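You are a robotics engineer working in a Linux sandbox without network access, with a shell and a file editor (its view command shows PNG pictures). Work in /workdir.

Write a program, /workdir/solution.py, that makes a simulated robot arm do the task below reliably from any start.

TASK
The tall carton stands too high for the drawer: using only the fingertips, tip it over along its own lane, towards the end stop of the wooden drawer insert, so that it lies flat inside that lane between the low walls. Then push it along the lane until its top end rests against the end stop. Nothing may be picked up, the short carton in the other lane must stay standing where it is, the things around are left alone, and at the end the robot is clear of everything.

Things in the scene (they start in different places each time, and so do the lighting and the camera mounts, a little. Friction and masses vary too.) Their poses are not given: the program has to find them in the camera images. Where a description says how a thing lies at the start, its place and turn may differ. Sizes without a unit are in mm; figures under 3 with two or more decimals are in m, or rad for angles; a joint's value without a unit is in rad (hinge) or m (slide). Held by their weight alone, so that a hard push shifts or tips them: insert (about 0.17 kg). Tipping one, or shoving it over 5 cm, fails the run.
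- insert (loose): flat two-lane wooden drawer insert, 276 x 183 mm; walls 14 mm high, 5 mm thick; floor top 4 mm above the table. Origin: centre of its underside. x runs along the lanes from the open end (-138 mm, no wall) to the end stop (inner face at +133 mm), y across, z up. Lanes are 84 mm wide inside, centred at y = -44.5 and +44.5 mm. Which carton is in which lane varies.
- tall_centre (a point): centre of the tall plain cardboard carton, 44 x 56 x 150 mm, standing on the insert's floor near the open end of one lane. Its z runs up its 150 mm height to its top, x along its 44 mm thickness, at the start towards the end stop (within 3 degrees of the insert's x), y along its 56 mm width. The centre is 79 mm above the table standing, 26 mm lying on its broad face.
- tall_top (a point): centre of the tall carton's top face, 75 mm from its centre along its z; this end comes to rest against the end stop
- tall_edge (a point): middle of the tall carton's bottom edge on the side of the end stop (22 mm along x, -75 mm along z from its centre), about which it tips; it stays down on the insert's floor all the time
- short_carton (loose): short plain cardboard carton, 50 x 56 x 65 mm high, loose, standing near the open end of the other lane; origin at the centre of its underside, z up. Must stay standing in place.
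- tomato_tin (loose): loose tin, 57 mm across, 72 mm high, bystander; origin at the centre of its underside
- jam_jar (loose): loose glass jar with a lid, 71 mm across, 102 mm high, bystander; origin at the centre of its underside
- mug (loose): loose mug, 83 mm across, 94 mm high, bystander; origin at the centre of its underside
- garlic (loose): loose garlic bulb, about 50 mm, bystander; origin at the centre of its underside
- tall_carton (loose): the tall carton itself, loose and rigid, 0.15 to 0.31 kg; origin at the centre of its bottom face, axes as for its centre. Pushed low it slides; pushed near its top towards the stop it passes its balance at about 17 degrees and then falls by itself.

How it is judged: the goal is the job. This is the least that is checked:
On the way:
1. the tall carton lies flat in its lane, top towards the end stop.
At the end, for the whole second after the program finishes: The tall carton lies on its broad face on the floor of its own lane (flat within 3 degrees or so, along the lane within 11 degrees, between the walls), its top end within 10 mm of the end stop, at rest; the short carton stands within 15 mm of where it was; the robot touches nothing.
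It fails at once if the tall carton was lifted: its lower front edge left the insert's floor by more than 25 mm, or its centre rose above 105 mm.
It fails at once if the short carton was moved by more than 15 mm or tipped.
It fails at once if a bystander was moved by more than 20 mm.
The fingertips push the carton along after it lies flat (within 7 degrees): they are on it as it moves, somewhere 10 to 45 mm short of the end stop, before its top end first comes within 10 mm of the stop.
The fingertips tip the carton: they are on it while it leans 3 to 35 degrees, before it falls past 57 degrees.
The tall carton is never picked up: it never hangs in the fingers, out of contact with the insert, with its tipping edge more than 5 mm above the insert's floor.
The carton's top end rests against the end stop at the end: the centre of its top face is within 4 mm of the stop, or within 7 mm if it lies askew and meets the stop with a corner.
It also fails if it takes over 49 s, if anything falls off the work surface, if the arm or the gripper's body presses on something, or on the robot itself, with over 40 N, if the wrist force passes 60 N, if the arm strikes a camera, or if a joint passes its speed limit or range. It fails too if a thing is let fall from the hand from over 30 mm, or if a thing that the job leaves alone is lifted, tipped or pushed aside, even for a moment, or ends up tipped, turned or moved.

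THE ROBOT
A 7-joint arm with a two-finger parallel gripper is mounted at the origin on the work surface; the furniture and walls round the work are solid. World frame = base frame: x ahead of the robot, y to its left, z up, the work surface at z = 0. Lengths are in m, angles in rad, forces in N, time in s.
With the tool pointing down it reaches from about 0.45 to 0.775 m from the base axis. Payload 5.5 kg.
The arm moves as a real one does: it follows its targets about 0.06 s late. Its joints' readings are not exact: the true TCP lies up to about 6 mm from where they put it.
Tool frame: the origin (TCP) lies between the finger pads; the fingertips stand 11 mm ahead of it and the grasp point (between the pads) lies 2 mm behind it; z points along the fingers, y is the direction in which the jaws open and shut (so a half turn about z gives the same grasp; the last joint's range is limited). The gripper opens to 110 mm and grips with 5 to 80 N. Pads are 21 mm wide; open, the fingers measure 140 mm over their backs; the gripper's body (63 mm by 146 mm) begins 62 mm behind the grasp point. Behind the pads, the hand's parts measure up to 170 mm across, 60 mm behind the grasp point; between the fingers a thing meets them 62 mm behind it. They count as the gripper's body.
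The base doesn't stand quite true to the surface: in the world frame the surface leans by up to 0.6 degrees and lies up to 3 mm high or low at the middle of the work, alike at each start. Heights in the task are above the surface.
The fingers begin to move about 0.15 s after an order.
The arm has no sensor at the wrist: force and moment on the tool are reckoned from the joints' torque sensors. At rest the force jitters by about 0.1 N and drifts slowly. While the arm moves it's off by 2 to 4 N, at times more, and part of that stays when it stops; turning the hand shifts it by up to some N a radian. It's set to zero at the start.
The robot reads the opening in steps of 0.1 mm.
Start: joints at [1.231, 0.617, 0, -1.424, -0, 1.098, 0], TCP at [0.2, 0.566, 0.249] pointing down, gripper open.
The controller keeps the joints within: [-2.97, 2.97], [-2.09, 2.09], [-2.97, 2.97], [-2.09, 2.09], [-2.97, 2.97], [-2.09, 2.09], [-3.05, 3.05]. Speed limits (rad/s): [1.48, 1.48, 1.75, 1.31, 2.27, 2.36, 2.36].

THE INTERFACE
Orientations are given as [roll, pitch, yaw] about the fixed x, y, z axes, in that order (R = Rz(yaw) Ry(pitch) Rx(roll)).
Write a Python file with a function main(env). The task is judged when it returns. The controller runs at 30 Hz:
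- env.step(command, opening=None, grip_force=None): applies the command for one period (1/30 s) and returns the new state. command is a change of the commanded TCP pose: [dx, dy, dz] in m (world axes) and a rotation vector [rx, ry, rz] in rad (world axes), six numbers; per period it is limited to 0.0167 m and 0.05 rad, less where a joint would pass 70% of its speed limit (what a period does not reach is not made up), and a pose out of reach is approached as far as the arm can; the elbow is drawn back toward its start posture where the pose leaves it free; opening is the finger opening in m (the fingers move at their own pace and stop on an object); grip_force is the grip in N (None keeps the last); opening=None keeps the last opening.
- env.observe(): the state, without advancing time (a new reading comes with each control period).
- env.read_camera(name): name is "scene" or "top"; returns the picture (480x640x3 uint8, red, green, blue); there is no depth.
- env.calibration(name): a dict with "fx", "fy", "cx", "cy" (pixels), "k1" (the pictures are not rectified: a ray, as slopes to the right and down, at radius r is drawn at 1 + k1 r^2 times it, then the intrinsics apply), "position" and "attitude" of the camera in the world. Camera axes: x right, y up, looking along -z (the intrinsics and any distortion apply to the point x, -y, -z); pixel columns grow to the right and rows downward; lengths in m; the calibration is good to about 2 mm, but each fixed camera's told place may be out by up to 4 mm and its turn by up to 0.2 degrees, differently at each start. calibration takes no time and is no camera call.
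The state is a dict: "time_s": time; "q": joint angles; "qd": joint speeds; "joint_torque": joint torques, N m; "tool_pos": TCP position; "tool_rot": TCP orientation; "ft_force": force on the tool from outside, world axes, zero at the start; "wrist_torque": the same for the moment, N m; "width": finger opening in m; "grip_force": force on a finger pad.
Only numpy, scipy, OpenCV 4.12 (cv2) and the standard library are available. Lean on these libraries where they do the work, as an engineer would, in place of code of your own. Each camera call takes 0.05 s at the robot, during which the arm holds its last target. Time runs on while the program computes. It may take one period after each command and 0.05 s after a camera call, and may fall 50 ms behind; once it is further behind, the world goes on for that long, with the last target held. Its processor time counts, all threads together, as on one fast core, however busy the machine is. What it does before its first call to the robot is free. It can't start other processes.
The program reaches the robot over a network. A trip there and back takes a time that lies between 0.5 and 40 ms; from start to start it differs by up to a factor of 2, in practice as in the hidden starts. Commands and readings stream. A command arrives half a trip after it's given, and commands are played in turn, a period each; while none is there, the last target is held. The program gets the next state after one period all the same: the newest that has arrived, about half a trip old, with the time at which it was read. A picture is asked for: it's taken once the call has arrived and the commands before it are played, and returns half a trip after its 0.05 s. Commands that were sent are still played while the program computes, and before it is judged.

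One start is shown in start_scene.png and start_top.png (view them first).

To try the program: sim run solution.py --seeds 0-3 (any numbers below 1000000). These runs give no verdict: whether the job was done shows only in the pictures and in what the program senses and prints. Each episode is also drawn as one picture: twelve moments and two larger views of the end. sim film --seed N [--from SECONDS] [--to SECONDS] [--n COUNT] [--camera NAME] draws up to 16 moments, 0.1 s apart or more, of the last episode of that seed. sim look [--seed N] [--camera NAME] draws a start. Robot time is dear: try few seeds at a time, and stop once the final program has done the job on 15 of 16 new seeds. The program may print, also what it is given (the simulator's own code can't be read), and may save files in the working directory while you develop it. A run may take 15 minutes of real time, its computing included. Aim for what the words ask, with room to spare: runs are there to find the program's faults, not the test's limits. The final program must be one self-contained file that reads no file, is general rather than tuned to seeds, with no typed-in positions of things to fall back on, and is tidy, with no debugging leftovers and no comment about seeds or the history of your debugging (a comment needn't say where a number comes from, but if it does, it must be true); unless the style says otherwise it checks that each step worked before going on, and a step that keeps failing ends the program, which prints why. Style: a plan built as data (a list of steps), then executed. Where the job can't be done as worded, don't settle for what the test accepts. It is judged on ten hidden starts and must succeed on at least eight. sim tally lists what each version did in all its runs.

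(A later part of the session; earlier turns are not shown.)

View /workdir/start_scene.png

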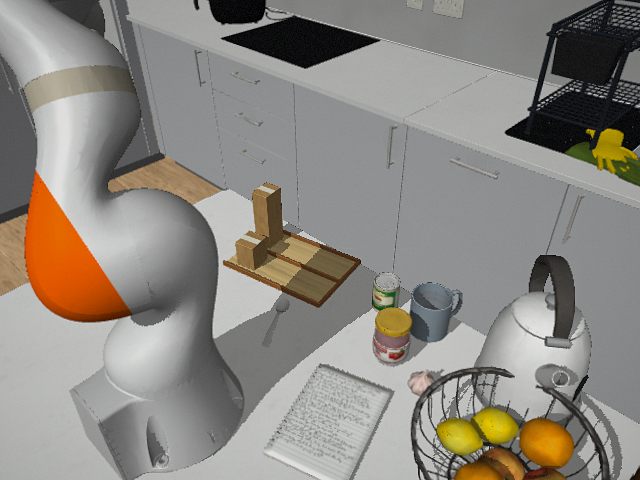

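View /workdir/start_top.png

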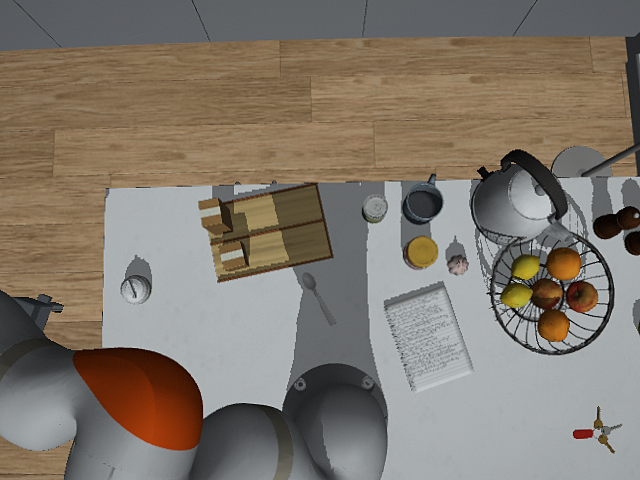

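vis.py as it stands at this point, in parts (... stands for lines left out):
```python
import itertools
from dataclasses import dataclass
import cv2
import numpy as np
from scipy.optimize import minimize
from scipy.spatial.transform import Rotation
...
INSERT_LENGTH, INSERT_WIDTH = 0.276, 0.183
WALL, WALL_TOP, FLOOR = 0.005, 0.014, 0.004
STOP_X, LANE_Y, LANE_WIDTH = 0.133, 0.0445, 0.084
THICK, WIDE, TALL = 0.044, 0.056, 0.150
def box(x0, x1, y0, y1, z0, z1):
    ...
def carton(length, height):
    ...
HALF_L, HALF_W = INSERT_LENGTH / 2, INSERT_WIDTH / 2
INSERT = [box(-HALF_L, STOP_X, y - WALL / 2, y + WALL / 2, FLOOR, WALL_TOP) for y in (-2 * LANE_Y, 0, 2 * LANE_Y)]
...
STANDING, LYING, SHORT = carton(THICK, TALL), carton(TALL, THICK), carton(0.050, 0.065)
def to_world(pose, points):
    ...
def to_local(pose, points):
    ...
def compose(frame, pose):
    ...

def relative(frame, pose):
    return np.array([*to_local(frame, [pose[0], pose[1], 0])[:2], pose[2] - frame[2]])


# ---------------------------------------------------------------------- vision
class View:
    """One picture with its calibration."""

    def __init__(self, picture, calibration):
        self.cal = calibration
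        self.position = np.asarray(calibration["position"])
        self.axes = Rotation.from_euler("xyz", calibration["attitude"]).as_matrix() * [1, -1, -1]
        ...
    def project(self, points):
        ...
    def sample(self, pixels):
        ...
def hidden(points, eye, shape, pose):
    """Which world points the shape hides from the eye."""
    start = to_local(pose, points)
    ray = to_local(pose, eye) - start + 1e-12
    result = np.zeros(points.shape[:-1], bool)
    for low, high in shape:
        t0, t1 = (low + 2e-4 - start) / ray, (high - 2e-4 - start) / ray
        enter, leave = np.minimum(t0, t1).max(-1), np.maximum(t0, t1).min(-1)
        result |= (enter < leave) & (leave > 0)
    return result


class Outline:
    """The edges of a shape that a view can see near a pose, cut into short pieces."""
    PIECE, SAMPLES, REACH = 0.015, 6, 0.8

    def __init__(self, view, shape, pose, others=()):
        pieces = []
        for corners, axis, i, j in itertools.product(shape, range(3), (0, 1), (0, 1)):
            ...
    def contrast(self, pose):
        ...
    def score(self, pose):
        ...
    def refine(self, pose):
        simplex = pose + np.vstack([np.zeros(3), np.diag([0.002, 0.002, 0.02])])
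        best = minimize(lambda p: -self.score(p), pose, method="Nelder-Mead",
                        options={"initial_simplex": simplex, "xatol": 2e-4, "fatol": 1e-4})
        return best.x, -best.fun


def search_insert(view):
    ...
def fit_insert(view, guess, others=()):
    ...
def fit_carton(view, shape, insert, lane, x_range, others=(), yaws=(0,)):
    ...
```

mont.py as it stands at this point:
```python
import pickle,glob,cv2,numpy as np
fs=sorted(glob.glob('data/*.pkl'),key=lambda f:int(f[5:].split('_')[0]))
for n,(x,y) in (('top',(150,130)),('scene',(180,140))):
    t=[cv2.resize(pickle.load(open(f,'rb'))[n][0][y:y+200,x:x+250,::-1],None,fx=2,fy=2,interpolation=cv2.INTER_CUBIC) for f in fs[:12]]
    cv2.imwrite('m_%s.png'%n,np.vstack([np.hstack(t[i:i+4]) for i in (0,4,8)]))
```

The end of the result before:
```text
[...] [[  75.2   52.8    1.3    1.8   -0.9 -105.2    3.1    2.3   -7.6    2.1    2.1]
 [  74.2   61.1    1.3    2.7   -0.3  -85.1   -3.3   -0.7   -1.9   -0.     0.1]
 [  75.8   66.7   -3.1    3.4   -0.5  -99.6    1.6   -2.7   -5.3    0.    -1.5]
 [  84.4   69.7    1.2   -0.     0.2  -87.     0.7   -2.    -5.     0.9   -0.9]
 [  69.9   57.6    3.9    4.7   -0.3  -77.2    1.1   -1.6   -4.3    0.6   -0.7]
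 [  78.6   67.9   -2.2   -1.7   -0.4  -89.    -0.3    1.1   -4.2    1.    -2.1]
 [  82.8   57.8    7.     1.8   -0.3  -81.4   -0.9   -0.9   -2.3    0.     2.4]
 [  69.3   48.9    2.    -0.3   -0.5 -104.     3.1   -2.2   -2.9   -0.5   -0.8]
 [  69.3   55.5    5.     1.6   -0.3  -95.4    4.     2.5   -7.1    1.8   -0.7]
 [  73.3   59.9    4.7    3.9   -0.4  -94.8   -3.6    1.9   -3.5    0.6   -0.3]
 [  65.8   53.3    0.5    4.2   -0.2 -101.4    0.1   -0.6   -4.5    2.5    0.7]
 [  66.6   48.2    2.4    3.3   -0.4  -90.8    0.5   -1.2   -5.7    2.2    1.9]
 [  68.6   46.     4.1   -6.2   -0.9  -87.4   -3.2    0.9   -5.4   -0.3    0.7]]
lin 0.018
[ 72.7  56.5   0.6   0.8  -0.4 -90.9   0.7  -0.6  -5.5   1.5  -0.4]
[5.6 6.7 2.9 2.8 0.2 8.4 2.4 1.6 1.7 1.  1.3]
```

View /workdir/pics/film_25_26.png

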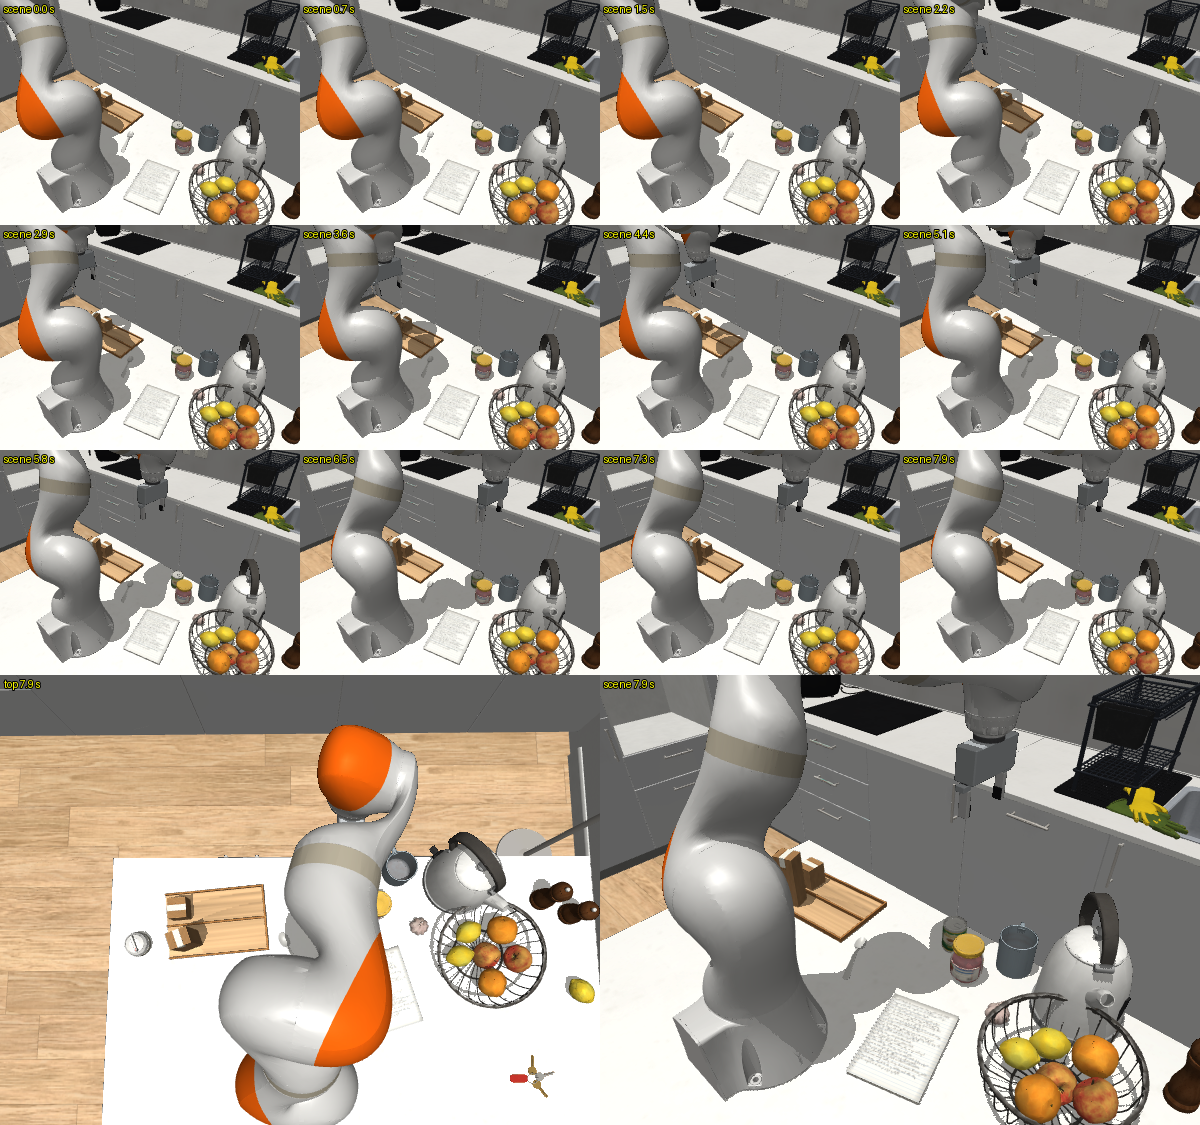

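```bash
cd /workdir; cat > solution.py <<'E'
"""Tip the tall carton over in its lane and push it against the end stop.

The job is the list PLAN at the end of this file. Each step's motion is a list of waypoints
built from the latest look; the arm then stands clear and the cameras check the result.
Things are located by fitting the edges of their known shapes to the pictures.
Planar poses are (x, y, yaw); units are m, rad, s and N.
"""
import itertools
from dataclasses import dataclass, replace
from typing import Callable

import cv2
import numpy as np
from scipy.optimize import minimize
from scipy.spatial.transform import Rotation

cv2.setNumThreads(1)


class Failure(Exception):
    """The job cannot go on."""


# -------------------------------------------------------------------- geometry
HALF_LENGTH, HALF_WIDTH = 0.138, 0.0915
WALL, WALL_TOP, FLOOR = 0.005, 0.014, 0.004
STOP_X, LANE_Y, LANE_WIDTH = 0.133, 0.0445, 0.084
THICK, WIDE, TALL = 0.044, 0.056, 0.150
# Pale tape runs over each carton's top along its x, and a flap of it down the tall one's back.
TAPE_WIDTH, FLAP_LENGTH = 0.018, 0.022


def box(x0, x1, y0, y1, z0, z1):
    return np.array([[x0, y0, z0], [x1, y1, z1]])


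def carton_shape(length, height, taped):
    """A carton on the insert's floor, with tape over the front `taped` of its upper face."""
    top = FLOOR + height
    return [box(-length / 2, length / 2, -WIDE / 2, WIDE / 2, FLOOR, top),
            box(length / 2 - taped, length / 2, -TAPE_WIDTH / 2, TAPE_WIDTH / 2, top, top)]


WALLS = [box(-HALF_LENGTH, STOP_X, y - WALL / 2, y + WALL / 2, FLOOR, WALL_TOP)
         for y in (-2 * LANE_Y, 0, 2 * LANE_Y)]
WALLS.append(box(STOP_X, HALF_LENGTH, -HALF_WIDTH, HALF_WIDTH, FLOOR, WALL_TOP))
INSERT = WALLS + [box(-HALF_LENGTH, HALF_LENGTH, -HALF_WIDTH, HALF_WIDTH, 0, FLOOR)]
STANDING = carton_shape(THICK, TALL, THICK)
LYING = carton_shape(TALL, THICK, FLAP_LENGTH)
SHORT = carton_shape(0.050, 0.065, 0.050)


def to_world(pose, points):
    """Points given in the frame of a planar pose, in the world."""
    c, s = np.cos(pose[2]), np.sin(pose[2])
    return np.asarray(points) @ np.array([[c, s, 0], [-s, c, 0], [0, 0, 1]]) + [pose[0], pose[1], 0]


def to_local(pose, points):
    return to_world((0, 0, -pose[2]), np.asarray(points) - [pose[0], pose[1], 0])


def compose(frame, pose):
    return np.array([*to_world(frame, [pose[0], pose[1], 0])[:2], frame[2] + pose[2]])


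def relative(frame, pose):
    return np.array([*to_local(frame, [pose[0], pose[1], 0])[:2], wrap(pose[2] - frame[2])])


def wrap(angle, period=2 * np.pi):
    return (angle + period / 2) % period - period / 2


# ---------------------------------------------------------------------- vision
class View:
    """One picture with its calibration."""

    def __init__(self, picture, calibration):
        self.cal = calibration
        self.position = np.asarray(calibration["position"])
        self.axes = Rotation.from_euler("xyz", calibration["attitude"]).as_matrix() * [1, -1, -1]
        r, g, b = cv2.split(np.log(cv2.GaussianBlur(picture.astype(np.float32), (0, 0), 0.6) + 20))
        # Brightness, redness, yellowness: the ratios weigh more, so shadows make weak edges.
        self.colour = cv2.merge([0.6 * g, 3 * (r - g), 1.5 * (g - b)])

    def project(self, points):
        p = (points - self.position) @ self.axes
        slope = p[..., :2] / p[..., 2:]
        slope = slope * (1 + self.cal["k1"] * (slope[..., :1] ** 2 + slope[..., 1:] ** 2))
        return slope * [self.cal["fx"], self.cal["fy"]] + [self.cal["cx"], self.cal["cy"]]

    def sample(self, pixels):
        rows = pixels.reshape(len(pixels), -1, 2).astype(np.float32)
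        values = cv2.remap(self.colour, rows, None, cv2.INTER_LINEAR, borderMode=cv2.BORDER_REPLICATE)
        return values.reshape(*pixels.shape[:-1], 3)


def hidden(points, eye, shape, pose):
    """Which world points the shape at the pose hides from the eye."""
    start = to_local(pose, points)
    ray = to_local(pose, eye) - start + 1e-12
    result = np.zeros(points.shape[:-1], bool)
    for low, high in shape:
        if np.all(high > low):
            t0, t1 = (low + 2e-4 - start) / ray, (high - 2e-4 - start) / ray
            enter, leave = np.minimum(t0, t1).max(-1), np.maximum(t0, t1).min(-1)
            result |= (enter < leave) & (leave > 0)
    return result


class Outline:
    """The edges of a shape that a view can see near a pose, cut into short pieces."""
    PIECE, SAMPLES = 0.015, 5
    SIDESTEP = 0.8  # pixels to either side of an edge at which colours are compared

    def __init__(self, view, shape, pose, others=()):
        lines = []
        for corners, axis, i, j in itertools.product(shape, range(3), (0, 1), (0, 1)):
            low, high = corners[:, axis]
            if high - low >= self.PIECE:
                line = np.empty((round((high - low) / self.PIECE) * self.SAMPLES, 3))
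                line[:, axis] = np.linspace(low + 0.002, high - 0.002, len(line))
                line[:, (axis + 1) % 3] = corners[i, (axis + 1) % 3]
                line[:, (axis + 2) % 3] = corners[j, (axis + 2) % 3]
                lines.append(line)
        pieces = np.unique(np.concatenate(lines).reshape(-1, self.SAMPLES, 3), axis=0)
        world = to_world(pose, pieces)
        covered = [hidden(world, view.position, *body) for body in [(shape, pose), *others]]
        self.view, self.pieces = view, pieces[~np.any(covered, axis=(0, 2))]

    def scores(self, poses):
        """For each pose, from 0 to 1, how clearly the picture shows the edges there."""
        pixels = self.view.project(np.array([to_world(pose, self.pieces) for pose in poses]))
        along = pixels[:, :, -1] - pixels[:, :, 0]
        length = np.linalg.norm(along, axis=-1)
        across = (along[..., ::-1] * [1, -1] * self.SIDESTEP / length[..., None])[:, :, None]
        step = (self.view.sample(pixels + across) - self.view.sample(pixels - across)).mean(axis=2)
        return np.average(np.tanh(2 * np.linalg.norm(step, axis=-1)), weights=length, axis=1)

    def best(self, poses):
        """The best of the poses and its score."""
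        scores = self.scores(poses)
        return poses[np.argmax(scores)], scores.max()

    def refine(self, pose):
        simplex = pose + np.vstack([np.zeros(3), np.diag([0.002, 0.002, 0.02])])
        result = minimize(lambda p: -self.scores([p])[0], pose, method="Nelder-Mead",
                          options={"initial_simplex": simplex, "xatol": 3e-4, "fatol": 1e-4})
        return result.x, -result.fun


def by_score(fit):
    return fit[1]


def fit_near(view, shape, guess, reach, others=()):
    """Pose and score of a shape that lies within about `reach` of the guess."""
    shifts = np.linspace(-reach, reach, 2 * round(reach / 0.002) + 1)
    outline = Outline(view, shape, guess, others)
    return outline.refine(outline.best([compose(guess, (x, y, 0)) for x in shifts for y in shifts])[0])


def fit_in_lane(view, shape, insert, lane, x_range, yaws, others=()):
    """Pose and score of a carton whose centre is within x_range in a lane of the insert."""
    others = [(INSERT, insert), *others]
    places = list(itertools.product(np.arange(*x_range, 0.003), lane + np.linspace(-0.012, 0.012, 9)))
    coarse = []
    for yaw in yaws:
        outline = Outline(view, shape, compose(insert, (np.mean(x_range), lane, yaw)), others)
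        coarse.append(outline.best([compose(insert, (x, y, yaw)) for x, y in places]))
    fine = [Outline(view, shape, pose, others).refine(pose) for pose, _ in sorted(coarse, key=by_score)[-2:]]
    return max(fine, key=by_score)


def search_insert(view):
    """Coarse pose of the insert: match its reddish walls in a plan view of the work area."""
    cell, half = 0.003, 60
    xs, ys = np.arange(0.05, 0.9, cell), np.arange(-0.5, 0.6, cell)
    grid = np.stack([*np.meshgrid(xs, ys), np.full((len(ys), len(xs)), WALL_TOP)], axis=-1)
    redness = np.ascontiguousarray(view.sample(view.project(grid))[..., 1])
    ridges = cv2.morphologyEx(redness, cv2.MORPH_TOPHAT, np.ones((5, 5), np.uint8))
    ridges = cv2.GaussianBlur(np.minimum(ridges, 0.6), (0, 0), 1.2)
    walls = np.zeros((2 * half + 1, 2 * half + 1), np.float32)
    for corners in WALLS:
        low, high = np.round(corners[:, :2] / cell + half).astype(int)
        cv2.rectangle(walls, low, high, 1.0, cv2.FILLED)
    matches = []
    for degrees in range(-180, 180, 3):
        turned = cv2.warpAffine(walls, cv2.getRotationMatrix2D((half, half), -degrees, 1), walls.shape)
        _, peak, _, (i, j) = cv2.minMaxLoc(cv2.matchTemplate(ridges, turned - turned.mean(), cv2.TM_CCORR))
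        matches.append((np.array([xs[i + half], ys[j + half], np.radians(degrees)]), peak))
    return max(matches, key=by_score)[0]


def heading_from_flap(view, pose):
    """The standing carton's yaw with front told from back, or None if the view does not show it."""
    pose, _ = fit_near(view, STANDING, pose, 0.008)
    side = np.sign(to_local(pose, view.position)[0])

    def brownness(y):
        patch = [[side * THICK / 2, y + dy, FLOOR + TALL - FLAP_LENGTH * depth]
                 for dy in (-0.002, 0, 0.002) for depth in (0.4, 0.55, 0.7)]
        return np.median(view.sample(view.project(to_world(pose, patch)))[:, 1:].sum(axis=1))

    left, middle, right = (brownness(y) for y in (-WIDE / 3, 0, WIDE / 3))
    flanks = min(left, right)
    if flanks < 0.6 or 0.55 < middle / flanks < 0.8:
        return None
    facing_back = middle < 0.7 * flanks
    return pose[2] + (np.pi if facing_back == (side > 0) else 0)


class Scene:
    """What the cameras last showed: world poses of the insert and the cartons."""
    STANDING_X = (-0.118, -0.06)
    LYING_X = (-0.03, STOP_X - TALL / 2 + 0.004)
    TOP_FIT_INSERT, TOP_FIT_CARTON = 0.55, 0.3  # least scores of a believable fit

    def __init__(self, env):
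        self.env = env
        self.insert = self.tall = self.short = self.short_start = self.lane = None
        self.lying = self.heading_known = False

    def view(self, name):
        return View(self.env.read_camera(name), self.env.calibration(name))

    def survey(self):
        """Find everything from scratch."""
        view = self.view("top")
        insert, score = fit_near(view, INSERT, search_insert(view), 0.002)
        if score < self.TOP_FIT_INSERT:
            return "the insert is not to be seen"
        layouts = []
        for lane in (-LANE_Y, LANE_Y):
            tall = fit_in_lane(view, STANDING, insert, lane, self.STANDING_X, np.radians(np.arange(0, 180, 15)))
            short = fit_in_lane(view, SHORT, insert, -lane, self.STANDING_X, [0])
            layouts.append(((lane, tall, short), tall[1] + short[1]))
        lane, tall, short = max(layouts, key=by_score)[0]
        if min(tall[1], short[1]) < self.TOP_FIT_CARTON:
            return "the cartons are not to be seen"
        self.insert, self.lane, self.tall, self.short, self.short_start = insert, lane, tall[0], short[0], short[0]
        self.tall[2] = insert[2] + wrap(self.tall[2] - insert[2], np.pi)
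        self.heading_known = abs(self.in_lane()[2]) < np.radians(30)
        return None

    def read_heading(self):
        heading = heading_from_flap(self.view("scene"), self.tall)
        if heading is None:
            return "the carton's back cannot be told from its front"
        if abs(wrap(heading - self.tall[2])) > np.pi / 2:
            self.tall[2] = self.insert[2] + wrap(self.in_lane()[2] + np.pi)
        self.heading_known = True
        return None

    def update(self):
        """Look again after the tall carton has been moved."""
        view = self.view("top")
        self.insert, score = fit_near(view, INSERT, self.insert, 0.006)
        self.short, _ = fit_near(view, SHORT, self.short, 0.004)
        others = [(SHORT, self.short)]
        yaws = np.radians([-6, -3, 0, 3, 6])
        fits = [(*fit_in_lane(view, LYING, self.insert, self.lane, self.LYING_X, yaws, others), True)]
        if not self.lying:
            fits.append((*fit_in_lane(view, STANDING, self.insert, self.lane, self.STANDING_X, 2 * yaws, others), False))
        self.tall, tall_score, self.lying = max(fits, key=by_score)
        if score < self.TOP_FIT_INSERT or tall_score < self.TOP_FIT_CARTON:
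            raise Failure("the insert or the tall carton is no longer where it can be expected")
        if np.linalg.norm((self.short - self.short_start)[:2]) > 0.012:
            raise Failure("the short carton has moved")

    def in_lane(self):
        """The tall carton's pose from the middle line of its lane."""
        return relative(self.insert, self.tall) - [0, self.lane, 0]

    def lane_frame(self):
        return compose(self.insert, (0, self.lane, 0))

    def wall_room(self):
        """Least room between the lane's walls and the carton, as it lies or as it would fall."""
        start = -TALL / 2 if self.lying else THICK / 2
        corners = [[x, y, 0] for x in (start, start + TALL) for y in (-WIDE / 2, WIDE / 2)]
        return LANE_WIDTH / 2 - np.abs(to_world(self.in_lane(), corners)[:, 1]).max()

    def gap(self):
        """Distance from the end stop to the nearer corner of the lying carton's top end."""
        corners = [[TALL / 2, y, 0] for y in (-WIDE / 2, WIDE / 2)]
        return STOP_X - to_world(self.in_lane(), corners)[:, 0].max()


# ---------------------------------------------------------------------- motion
PERIOD = 1 / 30
TRAVEL_SPEED, NEAR_SPEED, TURN_RATE = 0.27, 0.15, 1.3
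FORCE_LIMIT, LIGHT_GRIP = 20.0, 5.0
LEADING_TIP = np.array([0.0105, 0, 0.011])  # the fingertips' front edge in the tool frame


def tool_rotation(yaw, lean):
    """Fingers down, leaning so that their tips lead towards yaw; the jaws open across it."""
    return Rotation.from_euler("xyz", [np.pi, -lean, yaw])


@dataclass(frozen=True)
class Waypoint:
    position: np.ndarray
    yaw: float
    lean: float = 0.0
    speed: float = TRAVEL_SPEED
    turn_rate: float = TURN_RATE
    stop: bool = False  # come to rest here; other waypoints are rounded off
    opening: float = None  # ordered on setting out for this waypoint

    def vector(self):
        return np.array([*self.position, self.yaw, self.lean])


@dataclass(frozen=True)
class Fingers:
    """Move the fingers with the arm at rest; they must end at the expected width."""
    opening: float
    expected: float


class Arm:
    SMOOTHING = 6  # periods

    def __init__(self, env):
        self.env = env
        self.state = env.observe()
        self.home = Waypoint(np.array(self.state["tool_pos"]), self.state["tool_rot"][2], stop=True)
        self.target = self.home.vector()

    def run(self, motion):
        path = []
        for item in motion:
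            if isinstance(item, Fingers):
                self.move_fingers(item)
                continue
            path.append(item)
            if item.stop:
                self.follow(path)
                self.settle(item)
                path = []

    def step(self, target, opening=None):
        turn = tool_rotation(*target[3:]) * tool_rotation(*self.target[3:]).inv()
        self.state = self.env.step([*(target - self.target)[:3], *turn.as_rotvec()], opening, LIGHT_GRIP)
        self.target = target
        if np.linalg.norm(self.state["ft_force"]) > FORCE_LIMIT:
            raise Failure("the hand has run into something")

    def follow(self, path):
        points, openings = [self.target], []
        for waypoint in path:
            change = waypoint.vector() - points[-1]
            seconds = max(np.linalg.norm(change[:3]) / waypoint.speed, np.linalg.norm(change[3:]) / waypoint.turn_rate)
            count = int(seconds / PERIOD) + 1
            points.extend(np.linspace(points[-1], waypoint.vector(), count + 1)[1:])
            openings += [waypoint.opening] * count
        padded = np.pad(points[1:], ((0, self.SMOOTHING - 1), (0, 0)), mode="edge")
        padded = np.vstack([[self.target] * (self.SMOOTHING - 1), padded])
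        smooth = np.lib.stride_tricks.sliding_window_view(padded, self.SMOOTHING, axis=0).mean(axis=-1)
        for target, opening in itertools.zip_longest(smooth, openings):
            self.step(target, opening)

    def settle(self, waypoint):
        """Wait for the arm to arrive, and make up what the controller's limits cut off."""
        for _ in range(3):
            for _ in range(20):
                self.step(self.target)
                if np.abs(self.state["qd"]).max() < 0.01:
                    break
            _, pitch, yaw = self.state["tool_rot"]
            reached = np.array([*self.state["tool_pos"], waypoint.yaw + wrap(yaw - waypoint.yaw), -pitch])
            error = reached - waypoint.vector()
            if np.linalg.norm(error[:3]) < 0.0015 and np.linalg.norm(error[3:]) < 0.01:
                return
            self.target = reached
            self.follow([replace(waypoint, speed=min(waypoint.speed, NEAR_SPEED))])
        raise Failure("the arm cannot reach a waypoint")

    def move_fingers(self, order):
        widths = []
        while len(widths) < 10 or (np.ptp(widths[-4:]) > 0.0003 and len(widths) < 60):
            self.step(self.target, order.opening)
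            widths.append(self.state["width"])
        if abs(widths[-1] - order.expected) > 0.005:
            raise Failure(f"the fingers stopped at {widths[-1] * 1000:.0f} mm, not {order.expected * 1000:.0f} mm")


# ------------------------------------------------------------------------ plan
CLEAR_HEIGHT, LOW_CLEAR_HEIGHT = 0.21, 0.12  # over the standing and over the lying carton
PUSH_OPENING, PUSH_LEAN, STANDOFF = 0.018, np.radians(15), 0.022
TIP_HEIGHT, TIP_ANGLE, TIP_SPEED = 0.128, np.radians(28), 0.05
PUSH_HEIGHT, PUSH_SPEED, CLOSING_SPEED = 0.031, 0.05, 0.02
PINCH_HEIGHT, PINCH_OPENING, TWIST_RATE = FLOOR + TALL - 0.012, 0.086, 0.9
FIRST_GAP, PRESS, CLOSED_GAP = 0.010, 0.0015, 0.0015
LANDING_ROOM = 0.002
SIDE_POSES = [Waypoint(np.array([0.52, -0.12, 0.35]), -np.pi / 2 - 0.8, stop=True)]


def tips_at(frame, x, z, **options):
    """The waypoint that puts the fingertips' front edge at (x, 0, z) of a frame, facing along it."""
    offset = tool_rotation(frame[2], PUSH_LEAN).apply(LEADING_TIP)
    return Waypoint(to_world(frame, [x, 0, z]) - offset, frame[2], PUSH_LEAN, **options)


class Job:
    """The motions and the checks of the steps. A check returns what is wrong, or None."""

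    def __init__(self, env):
        self.arm, self.scene = Arm(env), Scene(env)
        self.pushed_to = None  # where the fingertips left the lying carton's bottom face

    def stay(self):
        return []

    def show_carton(self):
        """Swing the arm's shoulder out of the scene camera's line of sight."""
        return [Waypoint(np.array([*self.scene.insert[:2] * 1.1, 0.3]), self.arm.home.yaw), SIDE_POSES[0]]

    def turn(self):
        """Twist the carton between the fingertips, leaving it on the floor, to face along its lane."""
        scene = self.scene
        x, _, twist = scene.in_lane()
        goal = compose(scene.lane_frame(), (x, 0, 0))
        # Of the two equal grasps, take the one that keeps the last joint nearer its middle.
        middle = np.arctan2(goal[1], goal[0]) - np.pi
        end_yaw = middle + wrap(goal[2] + twist / 2 - middle, np.pi) - twist / 2
        start_yaw = end_yaw + twist
        return [
            Waypoint(to_world(scene.tall, [0, 0, CLEAR_HEIGHT]), start_yaw, opening=PINCH_OPENING, stop=True),
            Waypoint(to_world(scene.tall, [0, 0, PINCH_HEIGHT]), start_yaw, speed=NEAR_SPEED, stop=True),
            Fingers(WIDE - 0.01, WIDE),
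            Waypoint(to_world(goal, [0, 0, PINCH_HEIGHT]), end_yaw, speed=CLOSING_SPEED, turn_rate=TWIST_RATE, stop=True),
            Fingers(PINCH_OPENING, PINCH_OPENING),
            Waypoint(to_world(goal, [0, 0, CLEAR_HEIGHT + 0.02]), end_yaw, speed=NEAR_SPEED),
            self.arm.home,
        ]

    def tip(self):
        """Push high on the carton's back, along the arc which that spot makes about the front edge."""
        edge = compose(self.scene.tall, (THICK / 2, 0, 0))
        arc = [(TIP_HEIGHT * np.sin(a) - THICK * np.cos(a), FLOOR + TIP_HEIGHT * np.cos(a) + THICK * np.sin(a))
               for a in np.linspace(0, TIP_ANGLE, 8)]
        return [
            tips_at(edge, -THICK - STANDOFF, CLEAR_HEIGHT, opening=PUSH_OPENING, stop=True),
            tips_at(edge, -THICK - STANDOFF, FLOOR + TIP_HEIGHT, speed=NEAR_SPEED),
            *[tips_at(edge, x, z, speed=TIP_SPEED) for x, z in arc],
            tips_at(edge, arc[-1][0], CLEAR_HEIGHT, speed=NEAR_SPEED),
            self.arm.home,
        ]

    def push(self, start, end, speed):
        """Push the carton's bottom face from start to end, both measured along the lane."""
        lane = compose(self.scene.lane_frame(), (0, self.scene.in_lane()[1] / 2, 0))
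        self.pushed_to = to_world(lane, [end, 0, 0])
        return [
            tips_at(lane, start - STANDOFF, LOW_CLEAR_HEIGHT + 0.03, opening=PUSH_OPENING),
            tips_at(lane, start - STANDOFF, LOW_CLEAR_HEIGHT, stop=True),
            tips_at(lane, start - STANDOFF, PUSH_HEIGHT, speed=NEAR_SPEED),
            tips_at(lane, start - 0.004, PUSH_HEIGHT, speed=PUSH_SPEED),
            tips_at(lane, end, PUSH_HEIGHT, speed=speed, stop=True),
            tips_at(lane, end - STANDOFF, PUSH_HEIGHT, speed=NEAR_SPEED),
            tips_at(lane, end - STANDOFF, LOW_CLEAR_HEIGHT + 0.03),
            self.arm.home,
        ]

    def push_near(self):
        """Stop short by more than the cameras and the arm can be out together."""
        start = self.scene.in_lane()[0] - TALL / 2
        return self.push(start, max(start, STOP_X - TALL - FIRST_GAP), PUSH_SPEED)

    def push_home(self):
        """Go on from the last push by the gap that is seen, so that those errors cancel."""
        start = to_local(self.scene.lane_frame(), self.pushed_to)[0]
        return self.push(start, start + self.scene.gap() + PRESS, CLOSING_SPEED)

    def aim_fault(self):
        if not self.scene.lying and self.scene.wall_room() < LANDING_ROOM:
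            return "the carton would not fall inside its lane"
        return None

    def lying_fault(self):
        if not self.scene.lying:
            return "the carton still stands"
        if self.scene.wall_room() < -0.003:
            return "the carton lies on a wall"
        return None

    def gap_fault(self, limit):
        gap = self.scene.gap()
        return f"the carton is {gap * 1000:.1f} mm short of the end stop" if gap > limit else None

    def check_turned(self):
        self.scene.update()
        return self.aim_fault()

    def check_tipped(self):
        self.scene.update()
        return self.lying_fault()

    def check_near(self):
        return self.check_tipped() or self.gap_fault(2.5 * FIRST_GAP)

    def check_home(self):
        return self.check_tipped() or self.gap_fault(CLOSED_GAP)


@dataclass(frozen=True)
class Step:
    name: str
    motion: Callable
    check: Callable
    tries: int = 2
    needed: Callable = lambda job: True


PLAN = [
    Step("find the insert and the cartons", Job.stay, lambda job: job.scene.survey()),
    Step("see which way the carton faces", Job.show_carton, lambda job: job.scene.read_heading(),
         needed=lambda job: not job.scene.heading_known and job.scene.read_heading()),
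    Step("turn the carton to face the end stop", Job.turn, Job.check_turned, needed=Job.aim_fault),
    Step("tip the carton over", Job.tip, Job.check_tipped, needed=lambda job: not job.scene.lying),
    Step("push the carton along its lane", Job.push_near, Job.check_near),
    Step("push the carton against the end stop", Job.push_home, Job.check_home, tries=3),
]


def execute(step, job):
    for _ in range(step.tries):
        job.arm.run(step.motion(job))
        fault = step.check(job)
        if not fault:
            return
        print(f"{step.name}: {fault}")
    raise Failure(fault)


def main(env):
    job = Job(env)
    for step in PLAN:
        try:
            if step.needed(job):
                execute(step, job)
        except Failure as failure:
            print(f"Gave up at '{step.name}': {failure}.")
            return
    print("Done: the carton lies in its lane against the end stop.")
E
cat > devtail.py <<'E'

# ---- development recorder
import pickle, os, time
_main = main
class Rec:
    def __init__(s, env): s.env=env; s.pics=[]; s.log=[]; s.t=0
    def observe(s): return s.env.observe()
    def calibration(s,n): return s.env.calibration(n)
    def read_camera(s,n):
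        p=s.env.read_camera(n); s.pics.append((n,s.t,p,s.env.calibration(n))); return p
    def step(s,*a):
        st=s.env.step(*a); s.t=st['time_s']; s.log.append([s.t,*st['tool_pos'],*st['ft_force'],st['width'],*st['q']]); return st
def _wrapm(name):
    f=getattr(Scene,name)
    def g(self):
        t=time.process_time()
        try: return f(self)
        finally:
            if self.tall is not None:
                U=[1000,1000,57.3]
                print('%s t=%.1f cpu=%.1f'%(name,self.env.t,time.process_time()-t),'ins',(self.insert*U).round(1),'lane',np.sign(self.lane),'tall',(self.in_lane()*U).round(1),'lying' if self.lying else 'stand','room %.1f'%(self.wall_room()*1e3),'gap %.1f'%(self.gap()*1e3) if self.lying else '','short %.1f'%(1e3*np.linalg.norm((self.short-self.short_start)[:2])))
    setattr(Scene,name,g)
for n in('survey','update','read_heading'): _wrapm(n)
def main(env):
    r=Rec(env)
    try: _main(r)
    finally:
        name='runs/%03d.pkl'%len(os.listdir('runs')); L=np.array(r.log)
        if len(L): print(name,'max|q|',np.abs(L[:,8:]).max(0).round(2))
        pickle.dump((r.pics,L),open(name,'wb'))
E
mkdir -p runs; cat > t5.py <<'E'
from solution import *
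import solution,pickle,glob,time
fs=sorted(glob.glob('data/*.pkl'),key=lambda f:int(f[5:].split('_')[0]))
U=[1000,1000,57.3];np.set_printoptions(precision=1,suppress=True,linewidth=150)
class E:
    def __init__(s,d): s.d=d
    def read_camera(s,n): return s.d[n][0]
    def calibration(s,n): return s.d[n][1]
f0=solution.fit_in_lane; sc=[]
def f1(*a,**k):
    r=f0(*a,**k); sc.append(r[1]); return r
solution.fit_in_lane=f1
for f in fs:
    sc.clear();s=Scene(E(pickle.load(open(f,'rb'))));t=time.process_time();r=s.survey();t=time.process_time()-t
    h=heading_from_flap(s.view('scene'),s.tall)
    print(f[5:8],r,s.lane,s.in_lane()*U,'room %.1f'%(s.wall_room()*1e3),np.array(sc)*100,None if h is None else round(wrap(h-s.insert[2])*57.3),round(t,1))
E
OMP_NUM_THREADS=1 python3 t5.py
```

```text
0_1 None 0.0445 [-104.6    2.6    1.6] room 6.6 [51.6 32.8 66.9 68.3] 5 1.9
1_1 None 0.0445 [-80.4   3.9 -88.9] room -126.6 [52.6 38.  66.1 69.6] 90 1.9
2_1 None -0.0445 [-84.5  -3.2  -2.3] room 3.8 [66.7 66.2 50.  51.5] -1 1.9
3_1 None 0.0445 [-99.7   1.2  -3.2] room 5.5 [48.1 62.2 72.9 69. ] -5 2.1
4_1 None 0.0445 [-86.6   0.4  -2.1] room 8.0 [58.2 53.1 69.3 81.7] -3 2.1
5_1 None -0.0445 [-104.2   -1.1   -1.9] room 7.2 [79.1 75.7 55.1 52.1] None 1.9
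6_1 None -0.0445 [-76.9   0.6  -2.1] room 8.2 [59.8 62.1 41.1 47.2] -2 1.8
7_1 None 0.0445 [-88.5  -0.6   0.8] room 12.1 [53.3 56.  68.1 72.9] -1 1.9
8_1 None -0.0445 [-84.9   3.1   1.1] room 7.7 [71.5 75.4 59.2 57.1] None 2.0
9_1 None -0.0445 [-80.4  -1.1  -1. ] room 9.9 [72.9 75.8 61.5 60.7] 2 1.8
10_ None -0.0445 [-103.7    3.    -2.9] room 8.2 [68.4 63.7 50.4 35.5] -5 1.9
11_ None 0.0445 [-95.    3.9   2.6] room 2.4 [43.3 38.1 55.  60.2] 0 1.8
12_ None 0.0445 [-96.4  -6.   89.9] room -124.0 [31.1 29.1 55.5 51.1] 87 1.8
13_ None -0.0445 [-74.8  -1.7 -74.8] room -133.0 [57.8 63.3 45.9 32.5] None 1.9
14_ None 0.0445 [-87.3  -0.7 -84.2] room -132.6 [54.1 40.9 70.3 73.2] 94 1.8
15_ None 0.0445 [-80.5   1.1 -88.1] room -129.7 [43.1 35.9 68.4 64.9] -95 1.9
16_ None -0.0445 [-65.7   6.9 -87.5] room -124.1 [68.7 68.7 57.  37.9] 89 2.0
17_ None 0.0445 [-87.5  -0.3 -81.8] room -132.5 [43.9 33.5 63.7 63.8] 97 1.9
18_ None -0.0445 [-97.5   6.5  82.1] room -138.8 [76.2 71.8 53.8 44.2] -98 2.0
19_ None -0.0445 [-94.2  -3.6   0.2] room 10.5 [70.4 71.1 54.8 61.9] 1 1.9
20_ None -0.0445 [-94.3  -3.7   1.9] room 11.1 [60.5 59.8 49.  48.1] 2 1.6
21_ None 0.0445 [-101.2   -0.2   -0.4] room 12.6 [48.3 43.1 68.4 67.3] 1 1.6
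22_ None 0.0445 [-90.2   0.4  -1.4] room 10.2 [46.6 56.7 65.7 70.6] 1 1.7
23_ None 0.0445 [-86.5  -3.3   0.5] room 10.9 [42.9 56.6 64.5 54.1] 1 1.8
```

```bash
cd /workdir; sed -i 's/STANDING_X = (-0.118, -0.06)/STANDING_X = (-0.118, -0.05)/' solution.py; cat solution.py devtail.py > dev.py; sim run dev.py --seeds 0-1
```

```text
seed 0: ran (23.63 s, 0.82 s of it while the program computed)
  peaks (forces smoothed over 0.04 s; joint_speed as a share of its limit): {'wrist_N': 3.58, 'joint_speed': 0.38}
  printed:
    survey t=0.0 cpu=2.1 ins [410.8 257.9 -79.3] lane 1.0 tall [-104.5    2.7    2.4] stand room 4.1  short 0.0
    update t=7.4 cpu=0.8 ins [410.8 257.8 -79.4] lane 1.0 tall [-10.8   5.9   0.9] lying room 6.9 gap 68.4 short 0.0
    update t=15.1 cpu=0.5 ins [410.9 257.8 -79.4] lane 1.0 tall [51.2  1.6 -0.7] lying room 11.5 gap 6.4 short 0.0
    update t=22.1 cpu=0.4 ins [411.1 257.1 -79.5] lane 1.0 tall [58.9  1.4 -0.7] lying room 11.8 gap -1.2 short 0.8
    Done: the carton lies in its lane against the end stop.
    runs/000.pkl max|q| [1.27 0.97 0.12 1.6  0.2  1.25 0.96]
seed 1: ran (33.51 s, 0.96 s of it while the program computed)
  peaks (forces smoothed over 0.04 s; joint_speed as a share of its limit): {'wrist_N': 3.52, 'joint_speed': 0.41}
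  printed:
    survey t=0.0 cpu=2.1 ins [399.2 259.1 -78.8] lane 1.0 tall [-80.5   4.  -88.9] stand room -126.5  short 0.0
    read_heading t=0.0 cpu=0.1 ins [399.2 259.1 -78.8] lane 1.0 tall [-80.5   4.   91.1] stand room -134.5  short 0.0
    update t=10.9 cpu=0.7 ins [399.1 259.4 -78.7] lane 1.0 tall [-82.6  -3.4  -0. ] stand room 10.5  short 0.0
    update t=17.5 cpu=0.7 ins [399.3 258.7 -78.9] lane 1.0 tall [11.3 -2.1 -0.4] lying room 11.5 gap 46.5 short 0.4
    update t=24.7 cpu=0.5 ins [399.3 258.7 -78.9] lane 1.0 tall [45.7 -2.7 -0.8] lying room 10.2 gap 11.9 short 0.3
    update t=32.0 cpu=0.5 ins [399.4 258.4 -79. ] lane 1.0 tall [59.4 -2.9 -0.6] lying room 10.3 gap -1.7 short 0.7
    Done: the carton lies in its lane against the end stop.
    runs/001.pkl max|q| [1.27 0.94 0.35 1.66 0.31 1.24 1.96]
seed 0 drawn, picture: /workdir/pics/film_27_0.png
seed 1 drawn, picture: /workdir/pics/film_27_1.png
2 run
```

View /workdir/pics/film_27_1.png

```bash
cd /workdir; cat > show.py <<'E'
import sys,pickle,cv2,numpy as np
rows=[]
for n in sys.argv[1:]:
    pics,L=pickle.load(open('runs/%03d.pkl'%int(n),'rb'))
    t=[cv2.resize(p[2][160:305,165:345,::-1],None,fx=2.6,fy=2.6,interpolation=cv2.INTER_CUBIC) for p in pics if p[0]=='top'][-4:]
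    rows.append(np.hstack([np.zeros_like(t[0])]*(4-len(t))+t))
cv2.imwrite('o.png',np.vstack(rows))
E
python3 show.py 0 1; python3 -c "
import pickle,numpy as np,cv2
im=np.full((800,1800,3),255,np.uint8)
for k in(0,1):
  L=pickle.load(open('runs/%03d.pkl'%k,'rb'))[1]
  for c,col,s in((4,(0,0,255),40),(5,(0,160,0),40),(6,(255,0,0),40),(3,(0,0,0),700),(2,(150,150,150),300)):
    cv2.polylines(im,[np.c_[L[:,0]*53,200+400*k-L[:,c]*s].astype(np.int32)],False,col)
cv2.imwrite('o2.png',im)"; sim film --seed 1 --from 4 --to 9.5 --n 12 --camera scene;  sim film --seed 0 --from 4.4 --to 6 --n 12 --camera scene
```

View /workdir/o.png

View /workdir/o2.png

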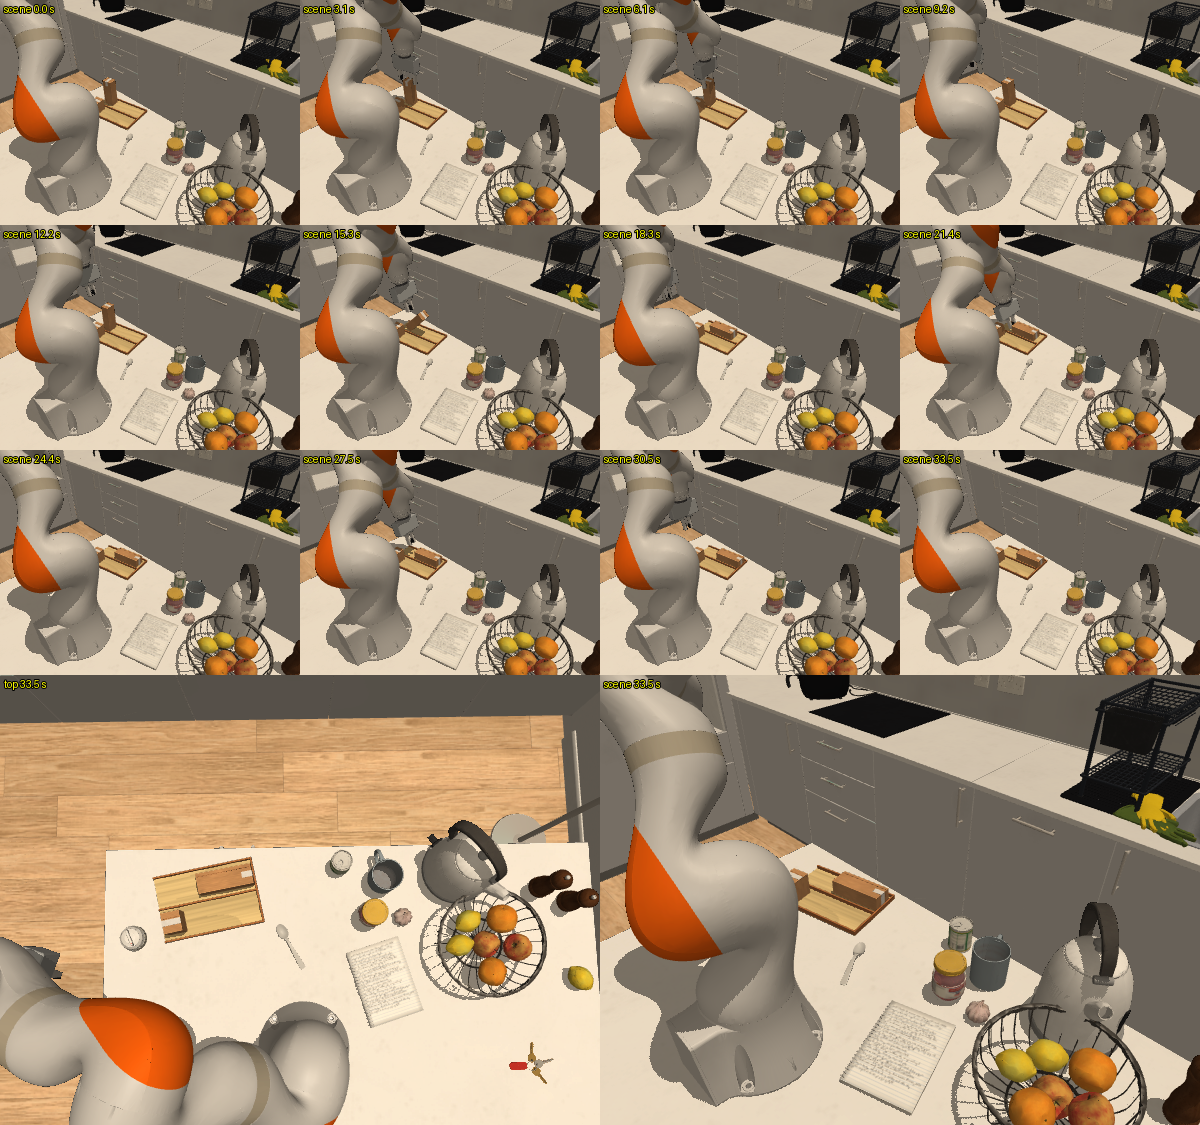

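```text
picture: /workdir/pics/part_0_1.png
picture: /workdir/pics/part_1_0.png
```

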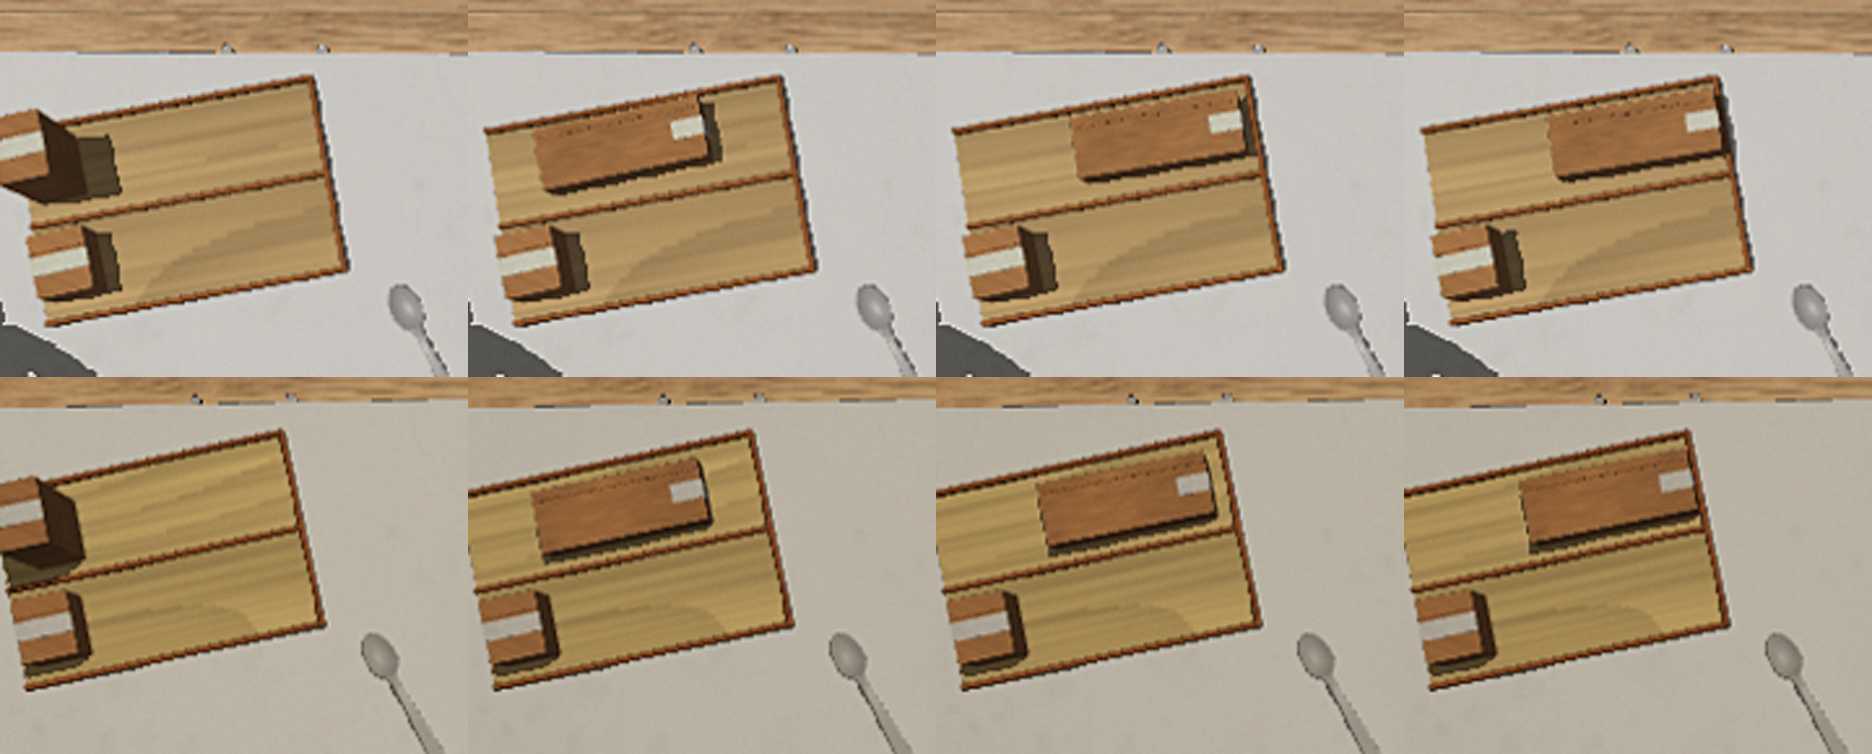

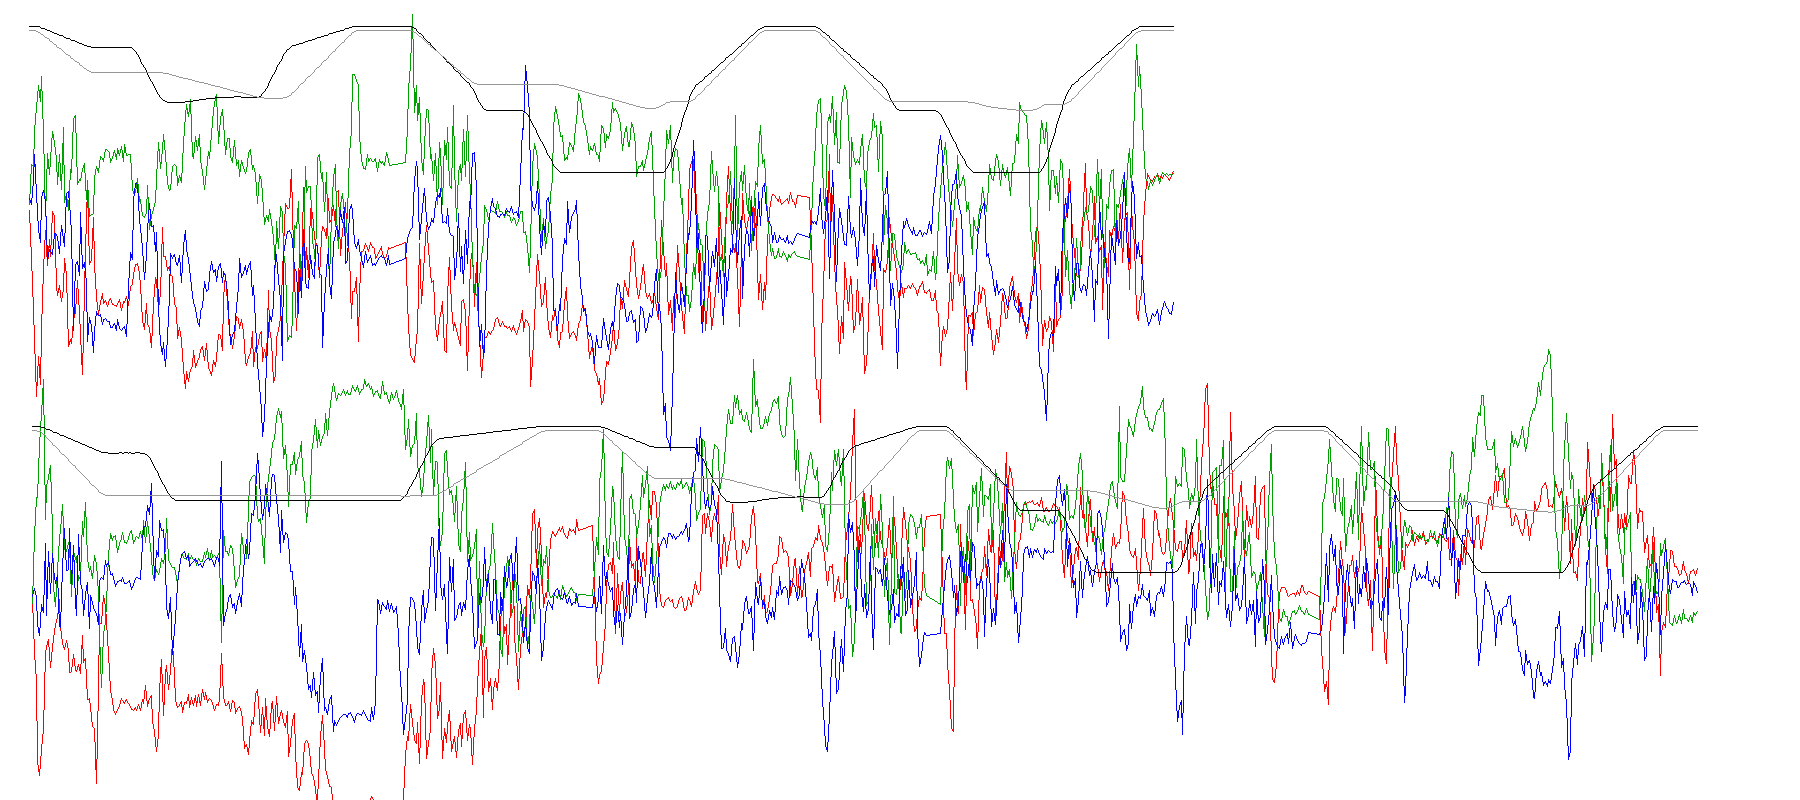

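View /workdir/pics/part_1_0.png

View /workdir/pics/part_0_1.png

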